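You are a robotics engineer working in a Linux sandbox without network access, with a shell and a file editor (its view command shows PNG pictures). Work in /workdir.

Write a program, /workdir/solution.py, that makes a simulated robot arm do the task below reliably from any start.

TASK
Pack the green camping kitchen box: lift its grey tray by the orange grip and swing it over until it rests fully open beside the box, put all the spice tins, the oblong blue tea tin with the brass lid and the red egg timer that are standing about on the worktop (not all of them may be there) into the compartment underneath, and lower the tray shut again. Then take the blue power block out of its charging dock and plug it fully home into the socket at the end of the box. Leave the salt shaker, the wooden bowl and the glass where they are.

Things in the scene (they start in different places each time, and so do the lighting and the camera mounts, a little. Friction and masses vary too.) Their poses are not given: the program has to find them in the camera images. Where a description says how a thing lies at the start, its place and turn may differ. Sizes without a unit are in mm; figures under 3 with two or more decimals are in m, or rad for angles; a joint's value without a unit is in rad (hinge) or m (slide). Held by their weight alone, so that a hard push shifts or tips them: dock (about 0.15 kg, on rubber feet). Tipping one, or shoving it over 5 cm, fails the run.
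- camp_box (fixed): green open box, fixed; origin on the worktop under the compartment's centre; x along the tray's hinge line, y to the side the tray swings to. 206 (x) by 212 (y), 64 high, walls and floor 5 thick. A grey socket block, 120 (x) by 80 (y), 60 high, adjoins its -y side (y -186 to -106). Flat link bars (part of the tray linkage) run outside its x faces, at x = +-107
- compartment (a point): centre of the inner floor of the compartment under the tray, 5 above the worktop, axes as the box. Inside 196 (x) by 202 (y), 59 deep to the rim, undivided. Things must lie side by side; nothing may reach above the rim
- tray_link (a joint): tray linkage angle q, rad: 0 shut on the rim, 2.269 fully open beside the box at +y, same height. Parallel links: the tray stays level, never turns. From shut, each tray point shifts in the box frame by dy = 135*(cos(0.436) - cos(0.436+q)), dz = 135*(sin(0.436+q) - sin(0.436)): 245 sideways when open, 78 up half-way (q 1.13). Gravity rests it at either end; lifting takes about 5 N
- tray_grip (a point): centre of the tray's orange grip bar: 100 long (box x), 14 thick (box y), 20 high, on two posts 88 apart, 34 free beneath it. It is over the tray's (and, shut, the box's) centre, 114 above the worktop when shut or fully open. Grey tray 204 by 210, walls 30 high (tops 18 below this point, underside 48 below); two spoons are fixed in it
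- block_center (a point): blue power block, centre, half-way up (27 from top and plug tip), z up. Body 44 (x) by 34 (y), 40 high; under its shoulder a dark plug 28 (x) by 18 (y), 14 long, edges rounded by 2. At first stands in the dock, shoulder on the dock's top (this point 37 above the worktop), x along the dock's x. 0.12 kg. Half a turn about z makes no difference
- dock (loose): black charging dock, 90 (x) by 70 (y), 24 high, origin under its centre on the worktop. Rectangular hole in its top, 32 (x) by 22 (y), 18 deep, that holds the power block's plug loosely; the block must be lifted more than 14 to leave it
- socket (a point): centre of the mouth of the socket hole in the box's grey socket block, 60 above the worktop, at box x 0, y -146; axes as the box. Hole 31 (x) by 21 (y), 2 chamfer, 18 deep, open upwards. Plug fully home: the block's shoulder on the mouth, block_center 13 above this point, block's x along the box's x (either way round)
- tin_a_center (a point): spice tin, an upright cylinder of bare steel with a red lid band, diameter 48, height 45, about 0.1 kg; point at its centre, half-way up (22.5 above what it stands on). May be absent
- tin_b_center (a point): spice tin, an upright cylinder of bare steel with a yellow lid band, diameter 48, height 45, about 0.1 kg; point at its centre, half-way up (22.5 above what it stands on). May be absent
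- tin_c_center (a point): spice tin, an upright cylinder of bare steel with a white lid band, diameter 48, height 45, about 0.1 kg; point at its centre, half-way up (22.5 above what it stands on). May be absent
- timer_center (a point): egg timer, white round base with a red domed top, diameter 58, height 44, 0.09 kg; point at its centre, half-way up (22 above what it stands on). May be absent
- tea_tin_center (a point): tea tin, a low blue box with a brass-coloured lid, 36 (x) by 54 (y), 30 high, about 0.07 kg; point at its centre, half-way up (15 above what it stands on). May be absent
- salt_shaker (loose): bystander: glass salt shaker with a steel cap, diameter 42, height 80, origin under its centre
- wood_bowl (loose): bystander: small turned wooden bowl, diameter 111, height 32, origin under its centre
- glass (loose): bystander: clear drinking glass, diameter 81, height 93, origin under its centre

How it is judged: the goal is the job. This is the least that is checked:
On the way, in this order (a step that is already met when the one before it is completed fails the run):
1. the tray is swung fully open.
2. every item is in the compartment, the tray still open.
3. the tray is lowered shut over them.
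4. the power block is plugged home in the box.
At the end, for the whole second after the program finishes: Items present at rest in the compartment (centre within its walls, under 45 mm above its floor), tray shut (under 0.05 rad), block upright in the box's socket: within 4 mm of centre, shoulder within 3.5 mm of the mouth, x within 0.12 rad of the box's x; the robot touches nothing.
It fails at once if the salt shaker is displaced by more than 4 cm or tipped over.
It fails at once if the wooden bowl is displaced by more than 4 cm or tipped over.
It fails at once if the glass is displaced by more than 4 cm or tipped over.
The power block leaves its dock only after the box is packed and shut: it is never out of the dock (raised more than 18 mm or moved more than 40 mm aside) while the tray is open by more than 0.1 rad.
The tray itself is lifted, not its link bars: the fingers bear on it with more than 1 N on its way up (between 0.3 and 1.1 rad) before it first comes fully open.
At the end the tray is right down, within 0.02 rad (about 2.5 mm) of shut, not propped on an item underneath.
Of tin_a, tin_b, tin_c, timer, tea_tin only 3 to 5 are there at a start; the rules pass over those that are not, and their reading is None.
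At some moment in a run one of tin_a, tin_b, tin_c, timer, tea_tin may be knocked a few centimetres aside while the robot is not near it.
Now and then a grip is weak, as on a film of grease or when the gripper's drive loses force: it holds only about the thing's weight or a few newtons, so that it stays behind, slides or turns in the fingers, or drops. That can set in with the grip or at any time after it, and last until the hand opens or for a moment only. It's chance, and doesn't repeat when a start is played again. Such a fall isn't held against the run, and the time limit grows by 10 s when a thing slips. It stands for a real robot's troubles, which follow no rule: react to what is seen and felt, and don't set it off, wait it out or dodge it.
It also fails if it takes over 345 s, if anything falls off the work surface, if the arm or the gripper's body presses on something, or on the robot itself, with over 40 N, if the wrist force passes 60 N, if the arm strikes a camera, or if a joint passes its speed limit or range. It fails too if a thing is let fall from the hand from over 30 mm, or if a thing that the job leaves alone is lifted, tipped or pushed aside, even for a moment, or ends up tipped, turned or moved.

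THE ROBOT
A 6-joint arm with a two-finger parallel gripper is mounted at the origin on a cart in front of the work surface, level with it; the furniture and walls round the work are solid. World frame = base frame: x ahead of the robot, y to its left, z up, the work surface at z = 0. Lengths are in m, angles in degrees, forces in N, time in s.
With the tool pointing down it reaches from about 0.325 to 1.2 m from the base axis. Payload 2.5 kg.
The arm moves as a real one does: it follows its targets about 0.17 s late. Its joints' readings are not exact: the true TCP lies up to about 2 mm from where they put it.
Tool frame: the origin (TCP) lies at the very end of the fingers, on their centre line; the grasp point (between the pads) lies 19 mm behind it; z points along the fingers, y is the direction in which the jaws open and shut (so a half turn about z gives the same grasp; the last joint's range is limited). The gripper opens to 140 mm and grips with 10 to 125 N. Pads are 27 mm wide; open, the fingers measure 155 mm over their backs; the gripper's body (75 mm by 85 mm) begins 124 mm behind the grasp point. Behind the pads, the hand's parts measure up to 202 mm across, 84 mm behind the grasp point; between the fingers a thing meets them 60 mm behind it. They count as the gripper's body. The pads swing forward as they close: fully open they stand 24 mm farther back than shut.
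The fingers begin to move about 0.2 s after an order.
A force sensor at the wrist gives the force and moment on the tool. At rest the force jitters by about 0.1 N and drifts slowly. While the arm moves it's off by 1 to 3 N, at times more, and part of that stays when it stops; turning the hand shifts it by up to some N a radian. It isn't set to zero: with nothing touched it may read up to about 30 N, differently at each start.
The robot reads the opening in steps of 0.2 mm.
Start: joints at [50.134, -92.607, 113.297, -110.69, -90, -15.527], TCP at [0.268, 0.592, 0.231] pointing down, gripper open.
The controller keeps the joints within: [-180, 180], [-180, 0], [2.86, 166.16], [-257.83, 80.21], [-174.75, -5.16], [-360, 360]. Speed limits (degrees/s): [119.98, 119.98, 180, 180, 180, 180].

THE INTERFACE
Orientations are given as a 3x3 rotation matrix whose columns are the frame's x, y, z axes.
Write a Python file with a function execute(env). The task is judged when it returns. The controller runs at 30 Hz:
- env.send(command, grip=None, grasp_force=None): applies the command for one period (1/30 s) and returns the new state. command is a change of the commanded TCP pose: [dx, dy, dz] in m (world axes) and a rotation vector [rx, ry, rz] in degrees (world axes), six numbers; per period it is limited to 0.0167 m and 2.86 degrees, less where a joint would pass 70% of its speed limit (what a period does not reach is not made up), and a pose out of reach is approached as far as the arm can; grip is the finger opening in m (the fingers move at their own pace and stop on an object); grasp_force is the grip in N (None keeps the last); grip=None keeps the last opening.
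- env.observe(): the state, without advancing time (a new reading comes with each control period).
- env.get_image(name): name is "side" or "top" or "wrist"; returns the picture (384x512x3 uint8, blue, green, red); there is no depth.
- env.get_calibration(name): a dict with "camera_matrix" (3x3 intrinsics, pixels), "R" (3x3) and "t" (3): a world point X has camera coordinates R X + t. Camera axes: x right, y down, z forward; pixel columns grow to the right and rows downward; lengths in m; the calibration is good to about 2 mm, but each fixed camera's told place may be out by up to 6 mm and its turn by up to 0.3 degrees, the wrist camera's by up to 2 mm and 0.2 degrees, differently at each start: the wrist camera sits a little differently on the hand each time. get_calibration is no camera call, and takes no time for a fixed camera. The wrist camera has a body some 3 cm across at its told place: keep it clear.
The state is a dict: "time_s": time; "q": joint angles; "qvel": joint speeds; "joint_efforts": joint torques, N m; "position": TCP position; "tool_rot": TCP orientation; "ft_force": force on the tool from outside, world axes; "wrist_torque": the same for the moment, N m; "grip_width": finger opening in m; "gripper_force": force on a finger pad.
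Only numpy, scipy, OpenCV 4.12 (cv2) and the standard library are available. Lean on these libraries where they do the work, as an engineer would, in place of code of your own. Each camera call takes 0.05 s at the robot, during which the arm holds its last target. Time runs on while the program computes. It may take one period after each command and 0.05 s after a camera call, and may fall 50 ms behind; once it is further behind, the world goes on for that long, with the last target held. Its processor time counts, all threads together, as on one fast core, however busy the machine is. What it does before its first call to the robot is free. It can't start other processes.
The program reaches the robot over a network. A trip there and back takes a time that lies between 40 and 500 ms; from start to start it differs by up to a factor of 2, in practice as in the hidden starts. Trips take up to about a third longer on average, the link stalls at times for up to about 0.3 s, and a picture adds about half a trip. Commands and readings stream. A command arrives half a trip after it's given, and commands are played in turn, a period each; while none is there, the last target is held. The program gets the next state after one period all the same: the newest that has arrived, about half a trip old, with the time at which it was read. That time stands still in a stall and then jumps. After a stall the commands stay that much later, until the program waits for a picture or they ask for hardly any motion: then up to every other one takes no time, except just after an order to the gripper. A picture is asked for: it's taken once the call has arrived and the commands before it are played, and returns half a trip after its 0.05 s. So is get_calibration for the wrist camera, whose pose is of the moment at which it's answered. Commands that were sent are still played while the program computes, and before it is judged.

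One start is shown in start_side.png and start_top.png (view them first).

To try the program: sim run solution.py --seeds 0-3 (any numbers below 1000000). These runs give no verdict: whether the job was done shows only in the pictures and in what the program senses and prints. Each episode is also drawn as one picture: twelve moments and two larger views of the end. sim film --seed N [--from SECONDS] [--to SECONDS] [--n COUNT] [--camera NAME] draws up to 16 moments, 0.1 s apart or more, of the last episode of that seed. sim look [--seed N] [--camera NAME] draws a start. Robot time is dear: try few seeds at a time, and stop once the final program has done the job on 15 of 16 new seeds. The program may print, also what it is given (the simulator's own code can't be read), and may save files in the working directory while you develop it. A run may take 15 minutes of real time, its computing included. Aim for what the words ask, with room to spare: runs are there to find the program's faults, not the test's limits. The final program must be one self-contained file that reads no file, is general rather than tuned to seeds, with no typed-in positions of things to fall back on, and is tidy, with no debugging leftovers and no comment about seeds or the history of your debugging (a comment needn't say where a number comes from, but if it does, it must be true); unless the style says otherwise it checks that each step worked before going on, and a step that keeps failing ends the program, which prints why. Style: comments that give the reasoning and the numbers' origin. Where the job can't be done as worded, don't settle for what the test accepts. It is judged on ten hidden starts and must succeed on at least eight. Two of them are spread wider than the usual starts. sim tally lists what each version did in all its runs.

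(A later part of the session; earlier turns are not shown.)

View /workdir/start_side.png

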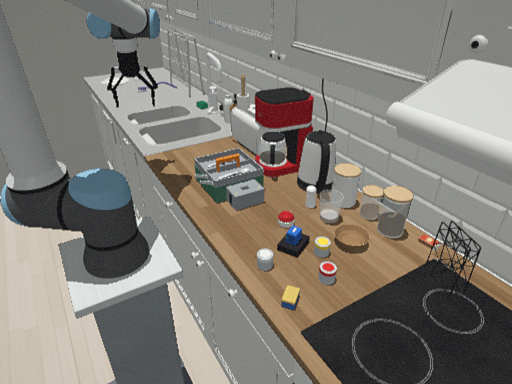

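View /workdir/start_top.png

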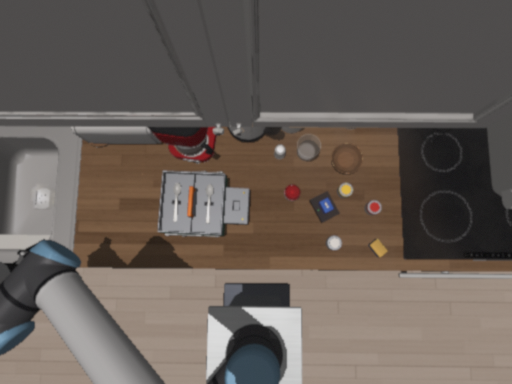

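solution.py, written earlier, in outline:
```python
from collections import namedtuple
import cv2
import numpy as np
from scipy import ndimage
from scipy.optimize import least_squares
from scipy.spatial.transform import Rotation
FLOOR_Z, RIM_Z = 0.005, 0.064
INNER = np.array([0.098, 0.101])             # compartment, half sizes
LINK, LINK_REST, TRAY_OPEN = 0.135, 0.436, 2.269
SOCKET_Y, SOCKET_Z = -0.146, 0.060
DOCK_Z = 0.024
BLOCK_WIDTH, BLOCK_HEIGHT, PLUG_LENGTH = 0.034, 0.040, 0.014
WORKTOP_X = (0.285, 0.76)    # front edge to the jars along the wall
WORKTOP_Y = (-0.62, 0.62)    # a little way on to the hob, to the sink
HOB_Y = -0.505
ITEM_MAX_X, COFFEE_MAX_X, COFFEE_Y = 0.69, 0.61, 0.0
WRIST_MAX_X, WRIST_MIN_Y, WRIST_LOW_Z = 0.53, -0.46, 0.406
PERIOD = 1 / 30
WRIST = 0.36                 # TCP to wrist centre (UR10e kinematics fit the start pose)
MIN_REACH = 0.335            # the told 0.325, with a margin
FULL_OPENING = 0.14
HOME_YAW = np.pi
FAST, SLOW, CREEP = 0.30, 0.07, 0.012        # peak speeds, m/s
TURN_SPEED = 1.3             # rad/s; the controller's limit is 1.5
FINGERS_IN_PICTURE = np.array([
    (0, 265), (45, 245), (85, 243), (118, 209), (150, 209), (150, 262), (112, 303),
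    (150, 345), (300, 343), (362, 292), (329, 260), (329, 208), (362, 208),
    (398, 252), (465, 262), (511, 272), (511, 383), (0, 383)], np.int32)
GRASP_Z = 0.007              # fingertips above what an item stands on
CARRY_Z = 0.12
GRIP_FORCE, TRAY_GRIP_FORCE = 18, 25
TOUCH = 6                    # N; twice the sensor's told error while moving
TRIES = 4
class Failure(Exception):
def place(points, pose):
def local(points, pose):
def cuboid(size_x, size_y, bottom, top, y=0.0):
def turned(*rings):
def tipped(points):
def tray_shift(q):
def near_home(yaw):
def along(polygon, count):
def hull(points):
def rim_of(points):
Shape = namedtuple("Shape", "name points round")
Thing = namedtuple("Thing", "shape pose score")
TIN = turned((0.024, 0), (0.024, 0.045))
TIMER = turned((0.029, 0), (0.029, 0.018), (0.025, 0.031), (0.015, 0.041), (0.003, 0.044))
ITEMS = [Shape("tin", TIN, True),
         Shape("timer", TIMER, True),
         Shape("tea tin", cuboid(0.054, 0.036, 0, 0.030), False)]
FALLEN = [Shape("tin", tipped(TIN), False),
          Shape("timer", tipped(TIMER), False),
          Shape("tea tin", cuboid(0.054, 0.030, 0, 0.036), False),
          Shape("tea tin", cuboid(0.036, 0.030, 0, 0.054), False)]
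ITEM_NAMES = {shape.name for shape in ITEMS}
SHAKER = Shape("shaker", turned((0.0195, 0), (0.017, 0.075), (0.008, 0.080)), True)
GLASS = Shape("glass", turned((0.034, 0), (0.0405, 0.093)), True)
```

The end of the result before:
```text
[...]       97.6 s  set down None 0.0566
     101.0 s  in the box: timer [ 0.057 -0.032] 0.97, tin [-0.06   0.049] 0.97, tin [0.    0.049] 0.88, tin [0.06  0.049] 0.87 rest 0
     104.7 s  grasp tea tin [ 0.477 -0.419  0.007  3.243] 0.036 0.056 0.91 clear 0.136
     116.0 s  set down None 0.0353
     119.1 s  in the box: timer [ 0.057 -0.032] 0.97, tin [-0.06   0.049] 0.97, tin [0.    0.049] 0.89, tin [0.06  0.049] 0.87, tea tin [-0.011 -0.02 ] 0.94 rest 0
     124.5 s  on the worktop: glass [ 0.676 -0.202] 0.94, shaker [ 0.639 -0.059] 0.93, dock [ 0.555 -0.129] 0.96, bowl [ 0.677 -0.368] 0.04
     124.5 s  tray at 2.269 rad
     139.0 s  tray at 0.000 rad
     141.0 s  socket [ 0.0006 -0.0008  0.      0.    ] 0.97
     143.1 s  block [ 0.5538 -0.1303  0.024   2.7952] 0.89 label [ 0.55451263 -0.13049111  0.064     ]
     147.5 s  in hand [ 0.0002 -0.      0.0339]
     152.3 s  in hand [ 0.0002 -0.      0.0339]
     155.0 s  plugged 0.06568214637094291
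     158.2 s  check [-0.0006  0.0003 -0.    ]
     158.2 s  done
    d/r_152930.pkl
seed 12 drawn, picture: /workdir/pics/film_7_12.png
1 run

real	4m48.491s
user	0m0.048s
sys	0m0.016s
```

```bash
cd /workdir; python3 -c "import matplotlib;print(matplotlib.__version__)"; cat > plot.py <<'E'
import sys,pickle,numpy as np,cv2
log,pics=pickle.load(open(sys.argv[1],'rb'))
t0,t1=(float(sys.argv[2]),float(sys.argv[3])) if len(sys.argv)>2 else (0,1e9)
L=log[(log[:,0]>=t0)&(log[:,0]<=t1)];t=L[:,0];W,H=1900,230
def panel(Y,name):
    im=np.full((H,W,3),255,np.uint8);lo,hi=Y.min(),Y.max()+1e-9
    st=10 if t[-1]-t[0]>60 else 1
    for s in np.arange(np.ceil(t[0]/st)*st,t[-1],st):
        x=int((s-t[0])/(t[-1]-t[0])*W);cv2.line(im,(x,0),(x,H),(220,220,220));cv2.putText(im,'%d'%s,(x,H-3),0,.4,0)
    for y,c in zip(Y.T,[(0,0,255),(0,160,0),(255,0,0)]):
        cv2.polylines(im,[np.c_[(t-t[0])/(t[-1]-t[0])*W,H-10-(y-lo)/(hi-lo)*(H-20)].astype(np.int32)],False,c)
    cv2.putText(im,'%s %.4f..%.4f'%(name,lo,hi),(5,15),0,.55,0);return im
cv2.imwrite('m.png',np.vstack([panel(L[:,7:10]-log[0,7:10],'F'),panel(L[:,[3,6]],'z'),panel(L[:,1:4]-L[:,4:7],'err'),panel(L[:,[10,12]],'width'),panel(L[:,[11]],'gripF')]))
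E
cat > sheet.py <<'E'
import sys,pickle,numpy as np,cv2
log,pics=pickle.load(open(sys.argv[1],'rb'))
idx=[int(a) for a in sys.argv[2:]] or range(len(pics));ims=[]
for i in idx:
    a=pics[i][0].copy();cv2.putText(a,'%d t=%.1f'%(i,pics[i][2]['time_s']),(5,20),0,.7,(0,255,255),2);ims.append(a)
n=4 if len(ims)<=20 else 6
while len(ims)%n:ims.append(ims[0]*0)
o=np.vstack([np.hstack(ims[i:i+n]) for i in range(0,len(ims),n)])
cv2.imwrite('m2.png',o if n==4 else cv2.resize(o,None,fx=2/3,fy=2/3,interpolation=cv2.INTER_AREA))
E
python3 plot.py d/r_152930.pkl; python3 sheet.py d/r_152930.pkl
```

View /workdir/m.png

View /workdir/m2.png

```text
Traceback (most recent call last):
  File "<string>", line 1, in <module>
    import matplotlib;print(matplotlib.__version__)
    ^^^^^^^^^^^^^^^^^
ModuleNotFoundError: No module named 'matplotlib'
```

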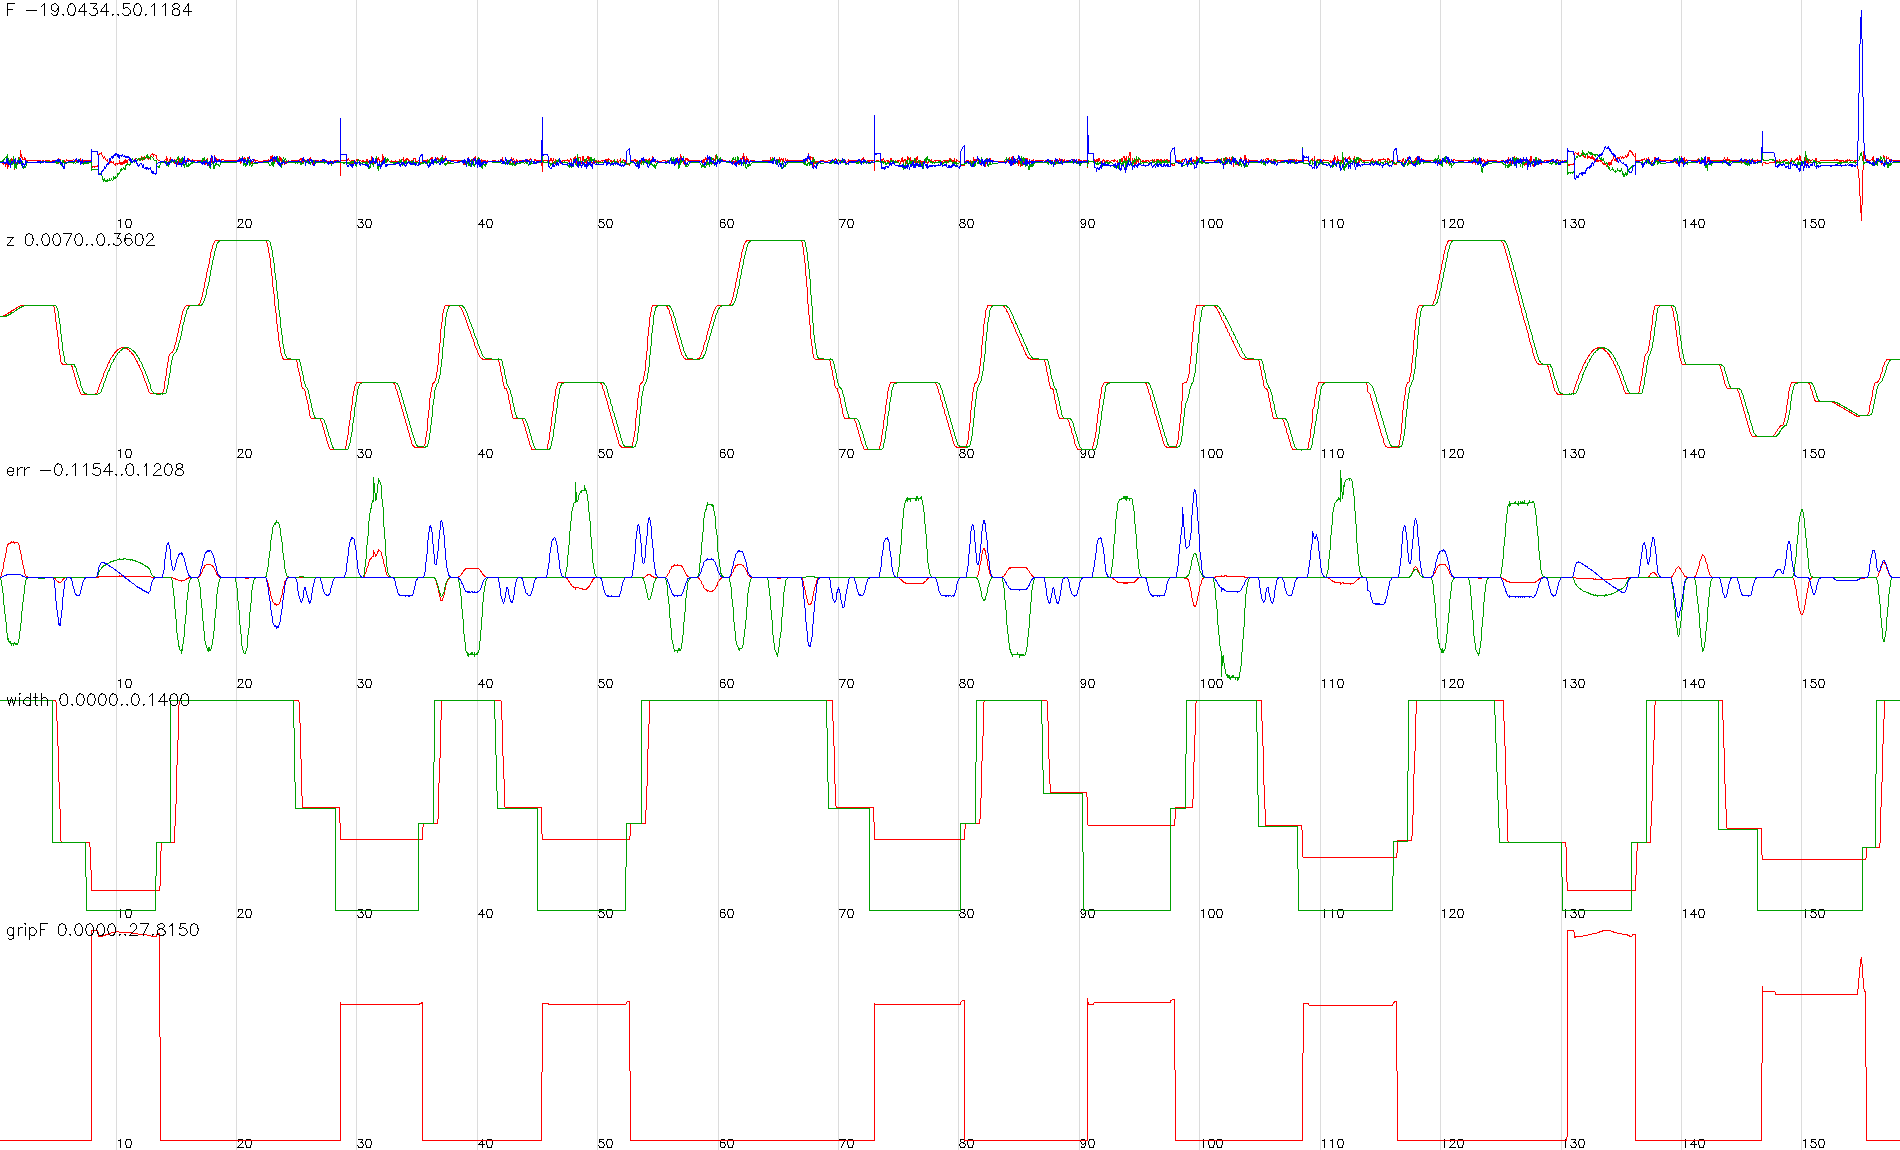

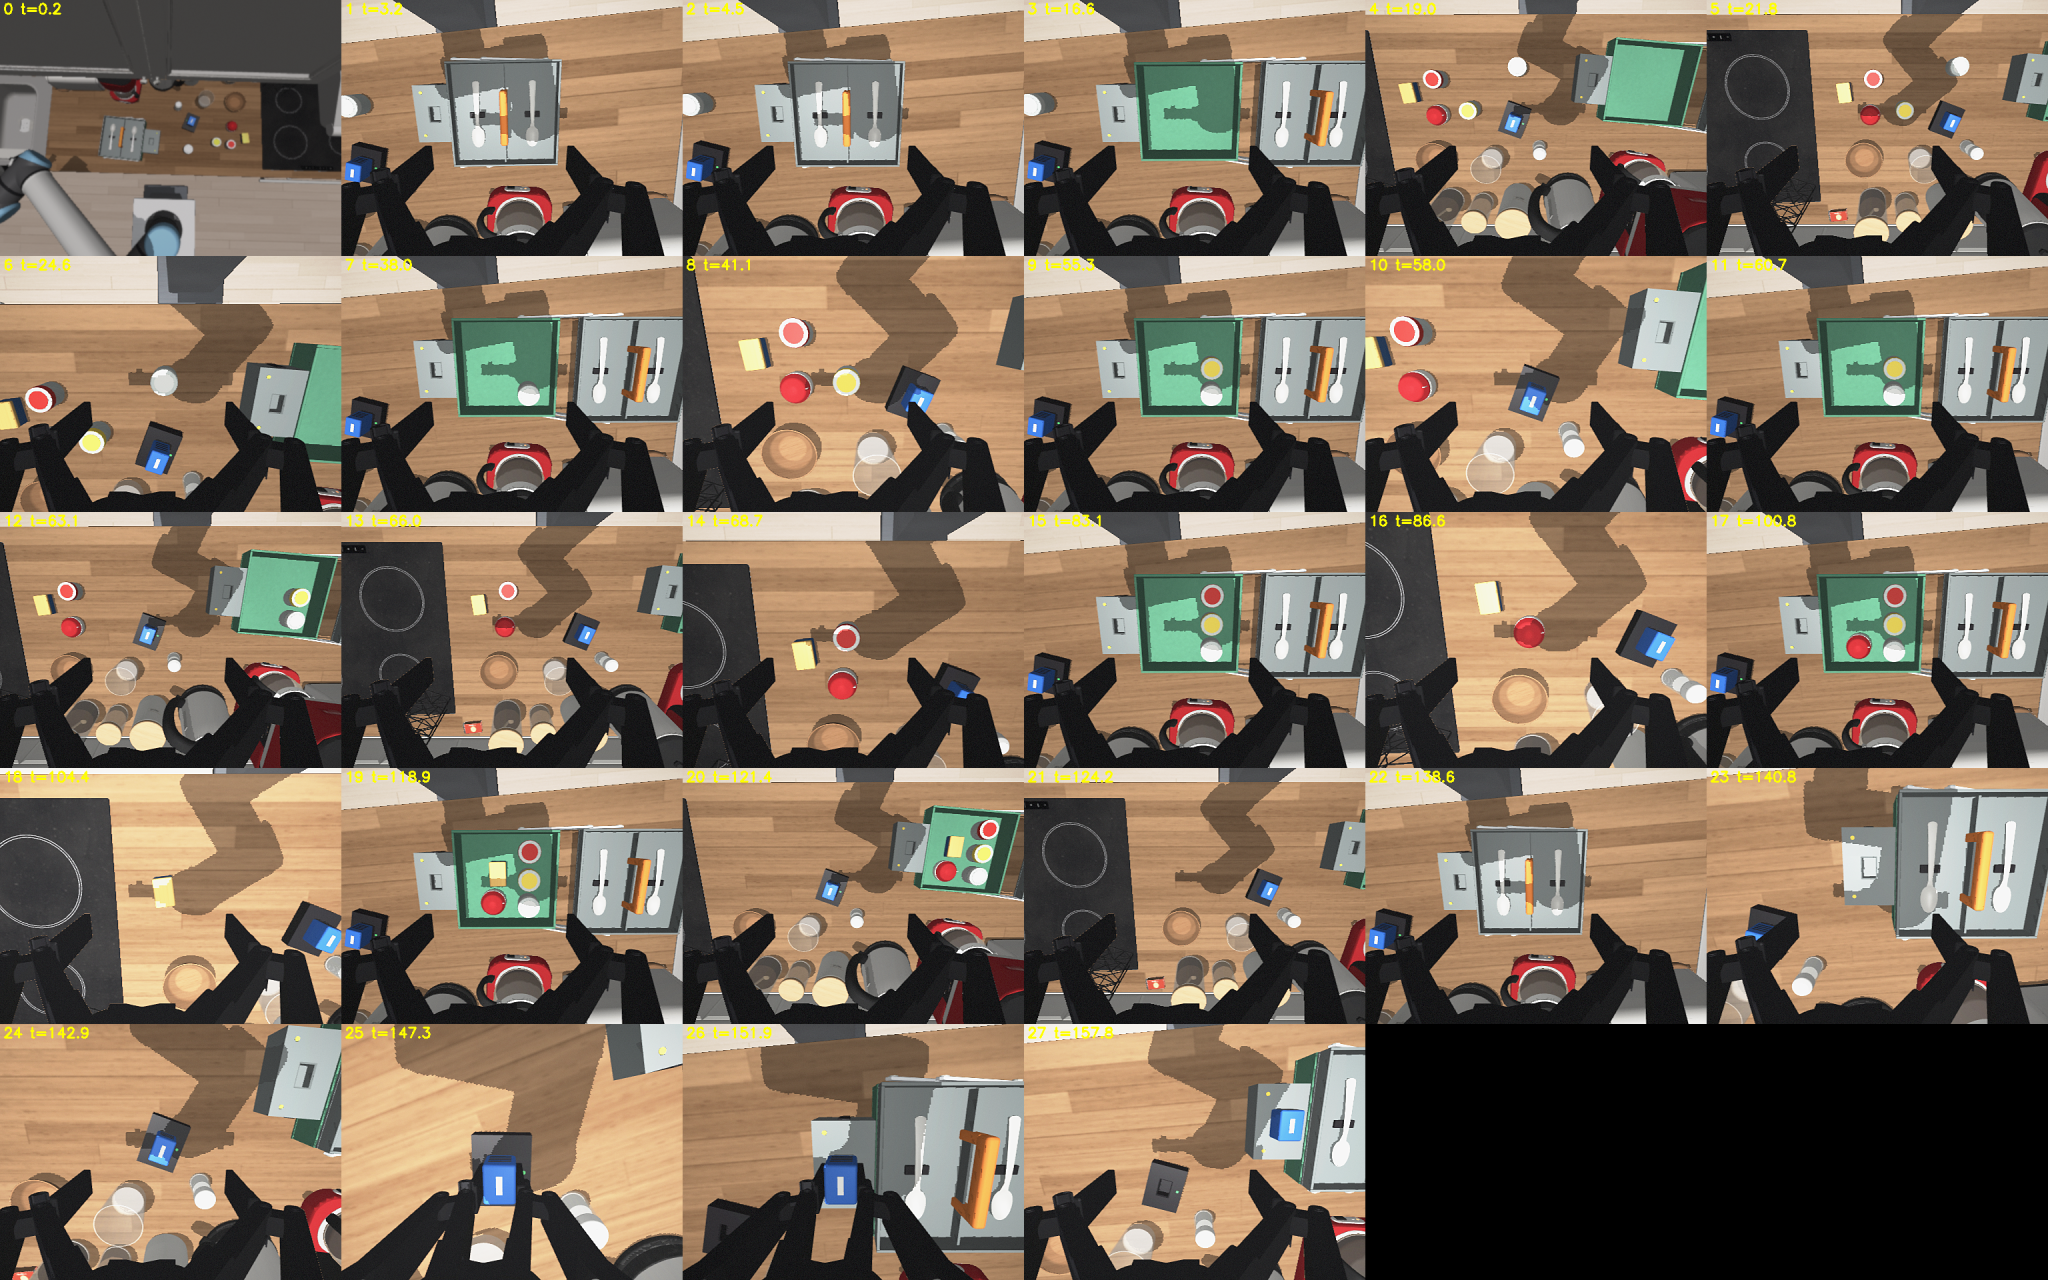

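```bash
cd /workdir; cat > t3.py <<'E'
from solution import *
import pickle
log,pics=pickle.load(open('d/r_152930.pkl','rb'))
np.set_printoptions(precision=4,suppress=True,linewidth=150)
o=[]
for i in (18,1,25):
  v=View(*pics[i][:2]);a=pics[i][0].copy()
  if i==1:
    b=find_bar(v);box,sc=fit(v,soft(v.not_wood),v.clear,[TRAY,SOCKET_BLOCK],b);print(b,box,sc)
    for B in (TRAY,SOCKET_BLOCK):cv2.polylines(a,[(hull(v.project(place(B,box)))*16).astype(np.int32)],True,(0,255,0),1,8,4)
  o.append(np.vstack([a,cv2.cvtColor(v.not_wood.astype(np.uint8)*255,8)]))
cv2.imwrite('m.png',cv2.resize(np.hstack(o),None,fx=1.3,fy=1.3))
a=pics[18][0];print(a[100:260:20,220:420:40].reshape(8,-1), a[180,245])
for r in log[(log[:,0]>153.9)&(log[:,0]<155.2)]:print(r[[0,3,6]],r[7:10]-log[0,7:10],r[11])
E
python3 t3.py
```

View /workdir/m.png

```text
[ 0.4538  0.2221  0.     -0.0786] [ 0.4537  0.2219  0.     -0.0817] 0.570639099594481
[[166 218 244 164 217 243 161 213 242  99 131 163  87 115 147]
 [139 187 231 141 188 231 145 193 234  87 115 148  81 106 136]
 [158 211 241 152 206 238 153 209 245  92 120 153  90 120 153]
 [131 180 227 140 192 239  86 115 147  92 119 151  93 121 152]
 [ 96 125 157  91 134 169 100 127 161  97 126 158 153 201 238]
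 [145 196 235 145 235 249  92 123 154 145 193 235 151 199 237]
 [145 194 235 143 190 232  69  93 121  27  24  19 121 165 217]
 [138 189 230 138 187 231 132 181 225  35  35  35 132 180 227]] [147 235 247]
[153.925    0.0714   0.0749] [ 0.75   -0.1693 -1.0353] 19.32181566953659
[153.9583   0.071    0.0744] [ 0.6402 -0.0244 -0.7882] 19.322000741958618
[153.9917   0.0706   0.0741] [ 0.712   0.0516 -1.0034] 19.321860373020172
[154.025    0.0702   0.0736] [ 0.1676 -0.1706 -0.9251] 19.321117401123047
[154.0583   0.0698   0.0733] [ 0.4401  0.1608 -0.9196] 19.32158052921295
[154.0833   0.0694   0.073 ] [ 0.402  -0.2001 -1.2748] 19.320951104164124
[154.125    0.069    0.0725] [ 0.476  -0.1442 -0.7412] 19.321396350860596
[154.1583   0.0686   0.0721] [ 0.5229 -0.1274 -0.8983] 19.321406185626984
[154.1917   0.0682   0.0717] [ 0.5446 -0.1507 -0.9239] 19.321263134479523
[154.225    0.0678   0.0713] [ 0.6125 -0.2184 -1.3428] 19.32132840156555
[154.2583   0.0674   0.0709] [ 0.3004  0.0234 -1.0312] 19.32182013988495
[154.2917   0.067    0.0704] [ 0.3273  0.2967 -0.9735] 19.32138293981552
[154.325    0.0666   0.0701] [ 0.3691  0.084  -1.0884] 19.321197867393494
[154.3583   0.0662   0.0697] [ 0.4379 -0.1945 -1.1902] 19.32070165872574
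[154.3917   0.0658   0.0693] [ 0.3488 -0.2021 -1.2887] 19.320991337299347
[154.425    0.0654   0.0689] [ 0.365  -0.3806 -0.9407] 19.32103604078293
[154.4583   0.065    0.0685] [ 0.2217 -0.2166 -1.053 ] 19.321033358573914
[154.4917   0.0646   0.0681] [ 0.4896 -0.072  -1.2778] 19.320705235004425
[154.5167   0.0642   0.0678] [ 0.4237 -0.1768 -0.6557] 19.32074725627899
[154.5583   0.0638   0.0673] [ 0.5116 -0.129  -0.8135] 19.321210384368896
[154.5917   0.0635   0.0669] [ 0.9196 -0.1912 -1.0626] 19.321329295635223
[154.625    0.0633   0.0665] [ 0.6315 -0.1489 -0.9744] 19.322047233581543
[154.6583   0.0631   0.0661] [ 0.4902  0.1356 -0.909 ] 19.321998059749603
[154.6917   0.063    0.0657] [-4.9899  0.6818 14.485 ] 20.77647864818573
[154.7333   0.063    0.0656] [-4.8173  0.5961 20.2945] 21.198276579380035
[154.7583   0.0633   0.0656] [-5.8403  0.9083 24.8485] 21.611519157886505
[154.7833   0.0637   0.0655] [-6.9483  1.2067 29.0869] 22.019580602645874
[154.825    0.064    0.0655] [-8.5437  1.6798 35.685 ] 22.619772255420685
[154.85     0.0643   0.0655] [-13.2633   2.4215  41.6047] 23.212206959724426
[154.8917   0.0646   0.0654] [-15.251    2.8253  45.2115] 23.629786670207977
[154.9333   0.065    0.0653] [-18.2764   2.9277  50.1184] 24.195300936698914
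[154.9417   0.0653   0.0652] [-19.0434   3.1079  49.9803] 24.13338392972946
[154.9833   0.0656   0.0653] [-17.0805   2.8156  46.0312] 23.8028222322464
[155.025    0.0657   0.0653] [-10.9306   1.6649  35.5204] 22.80880719423294
[155.0583   0.0657   0.0654] [-4.5899  0.7418 25.1585] 21.807029843330383
[155.0833   0.0657   0.0654] [-0.6549 -0.1069 18.0204] 21.09534502029419
[155.125    0.0657   0.0655] [ 3.4617 -0.7735  9.8569] 20.337813198566437
[155.1583   0.0657   0.0655] [ 2.7906 -0.4637  7.8536] 20.1552951335907
[155.1917   0.0657   0.0655] [ 1.8935 -0.2987  5.1986] 19.9195396900177
```

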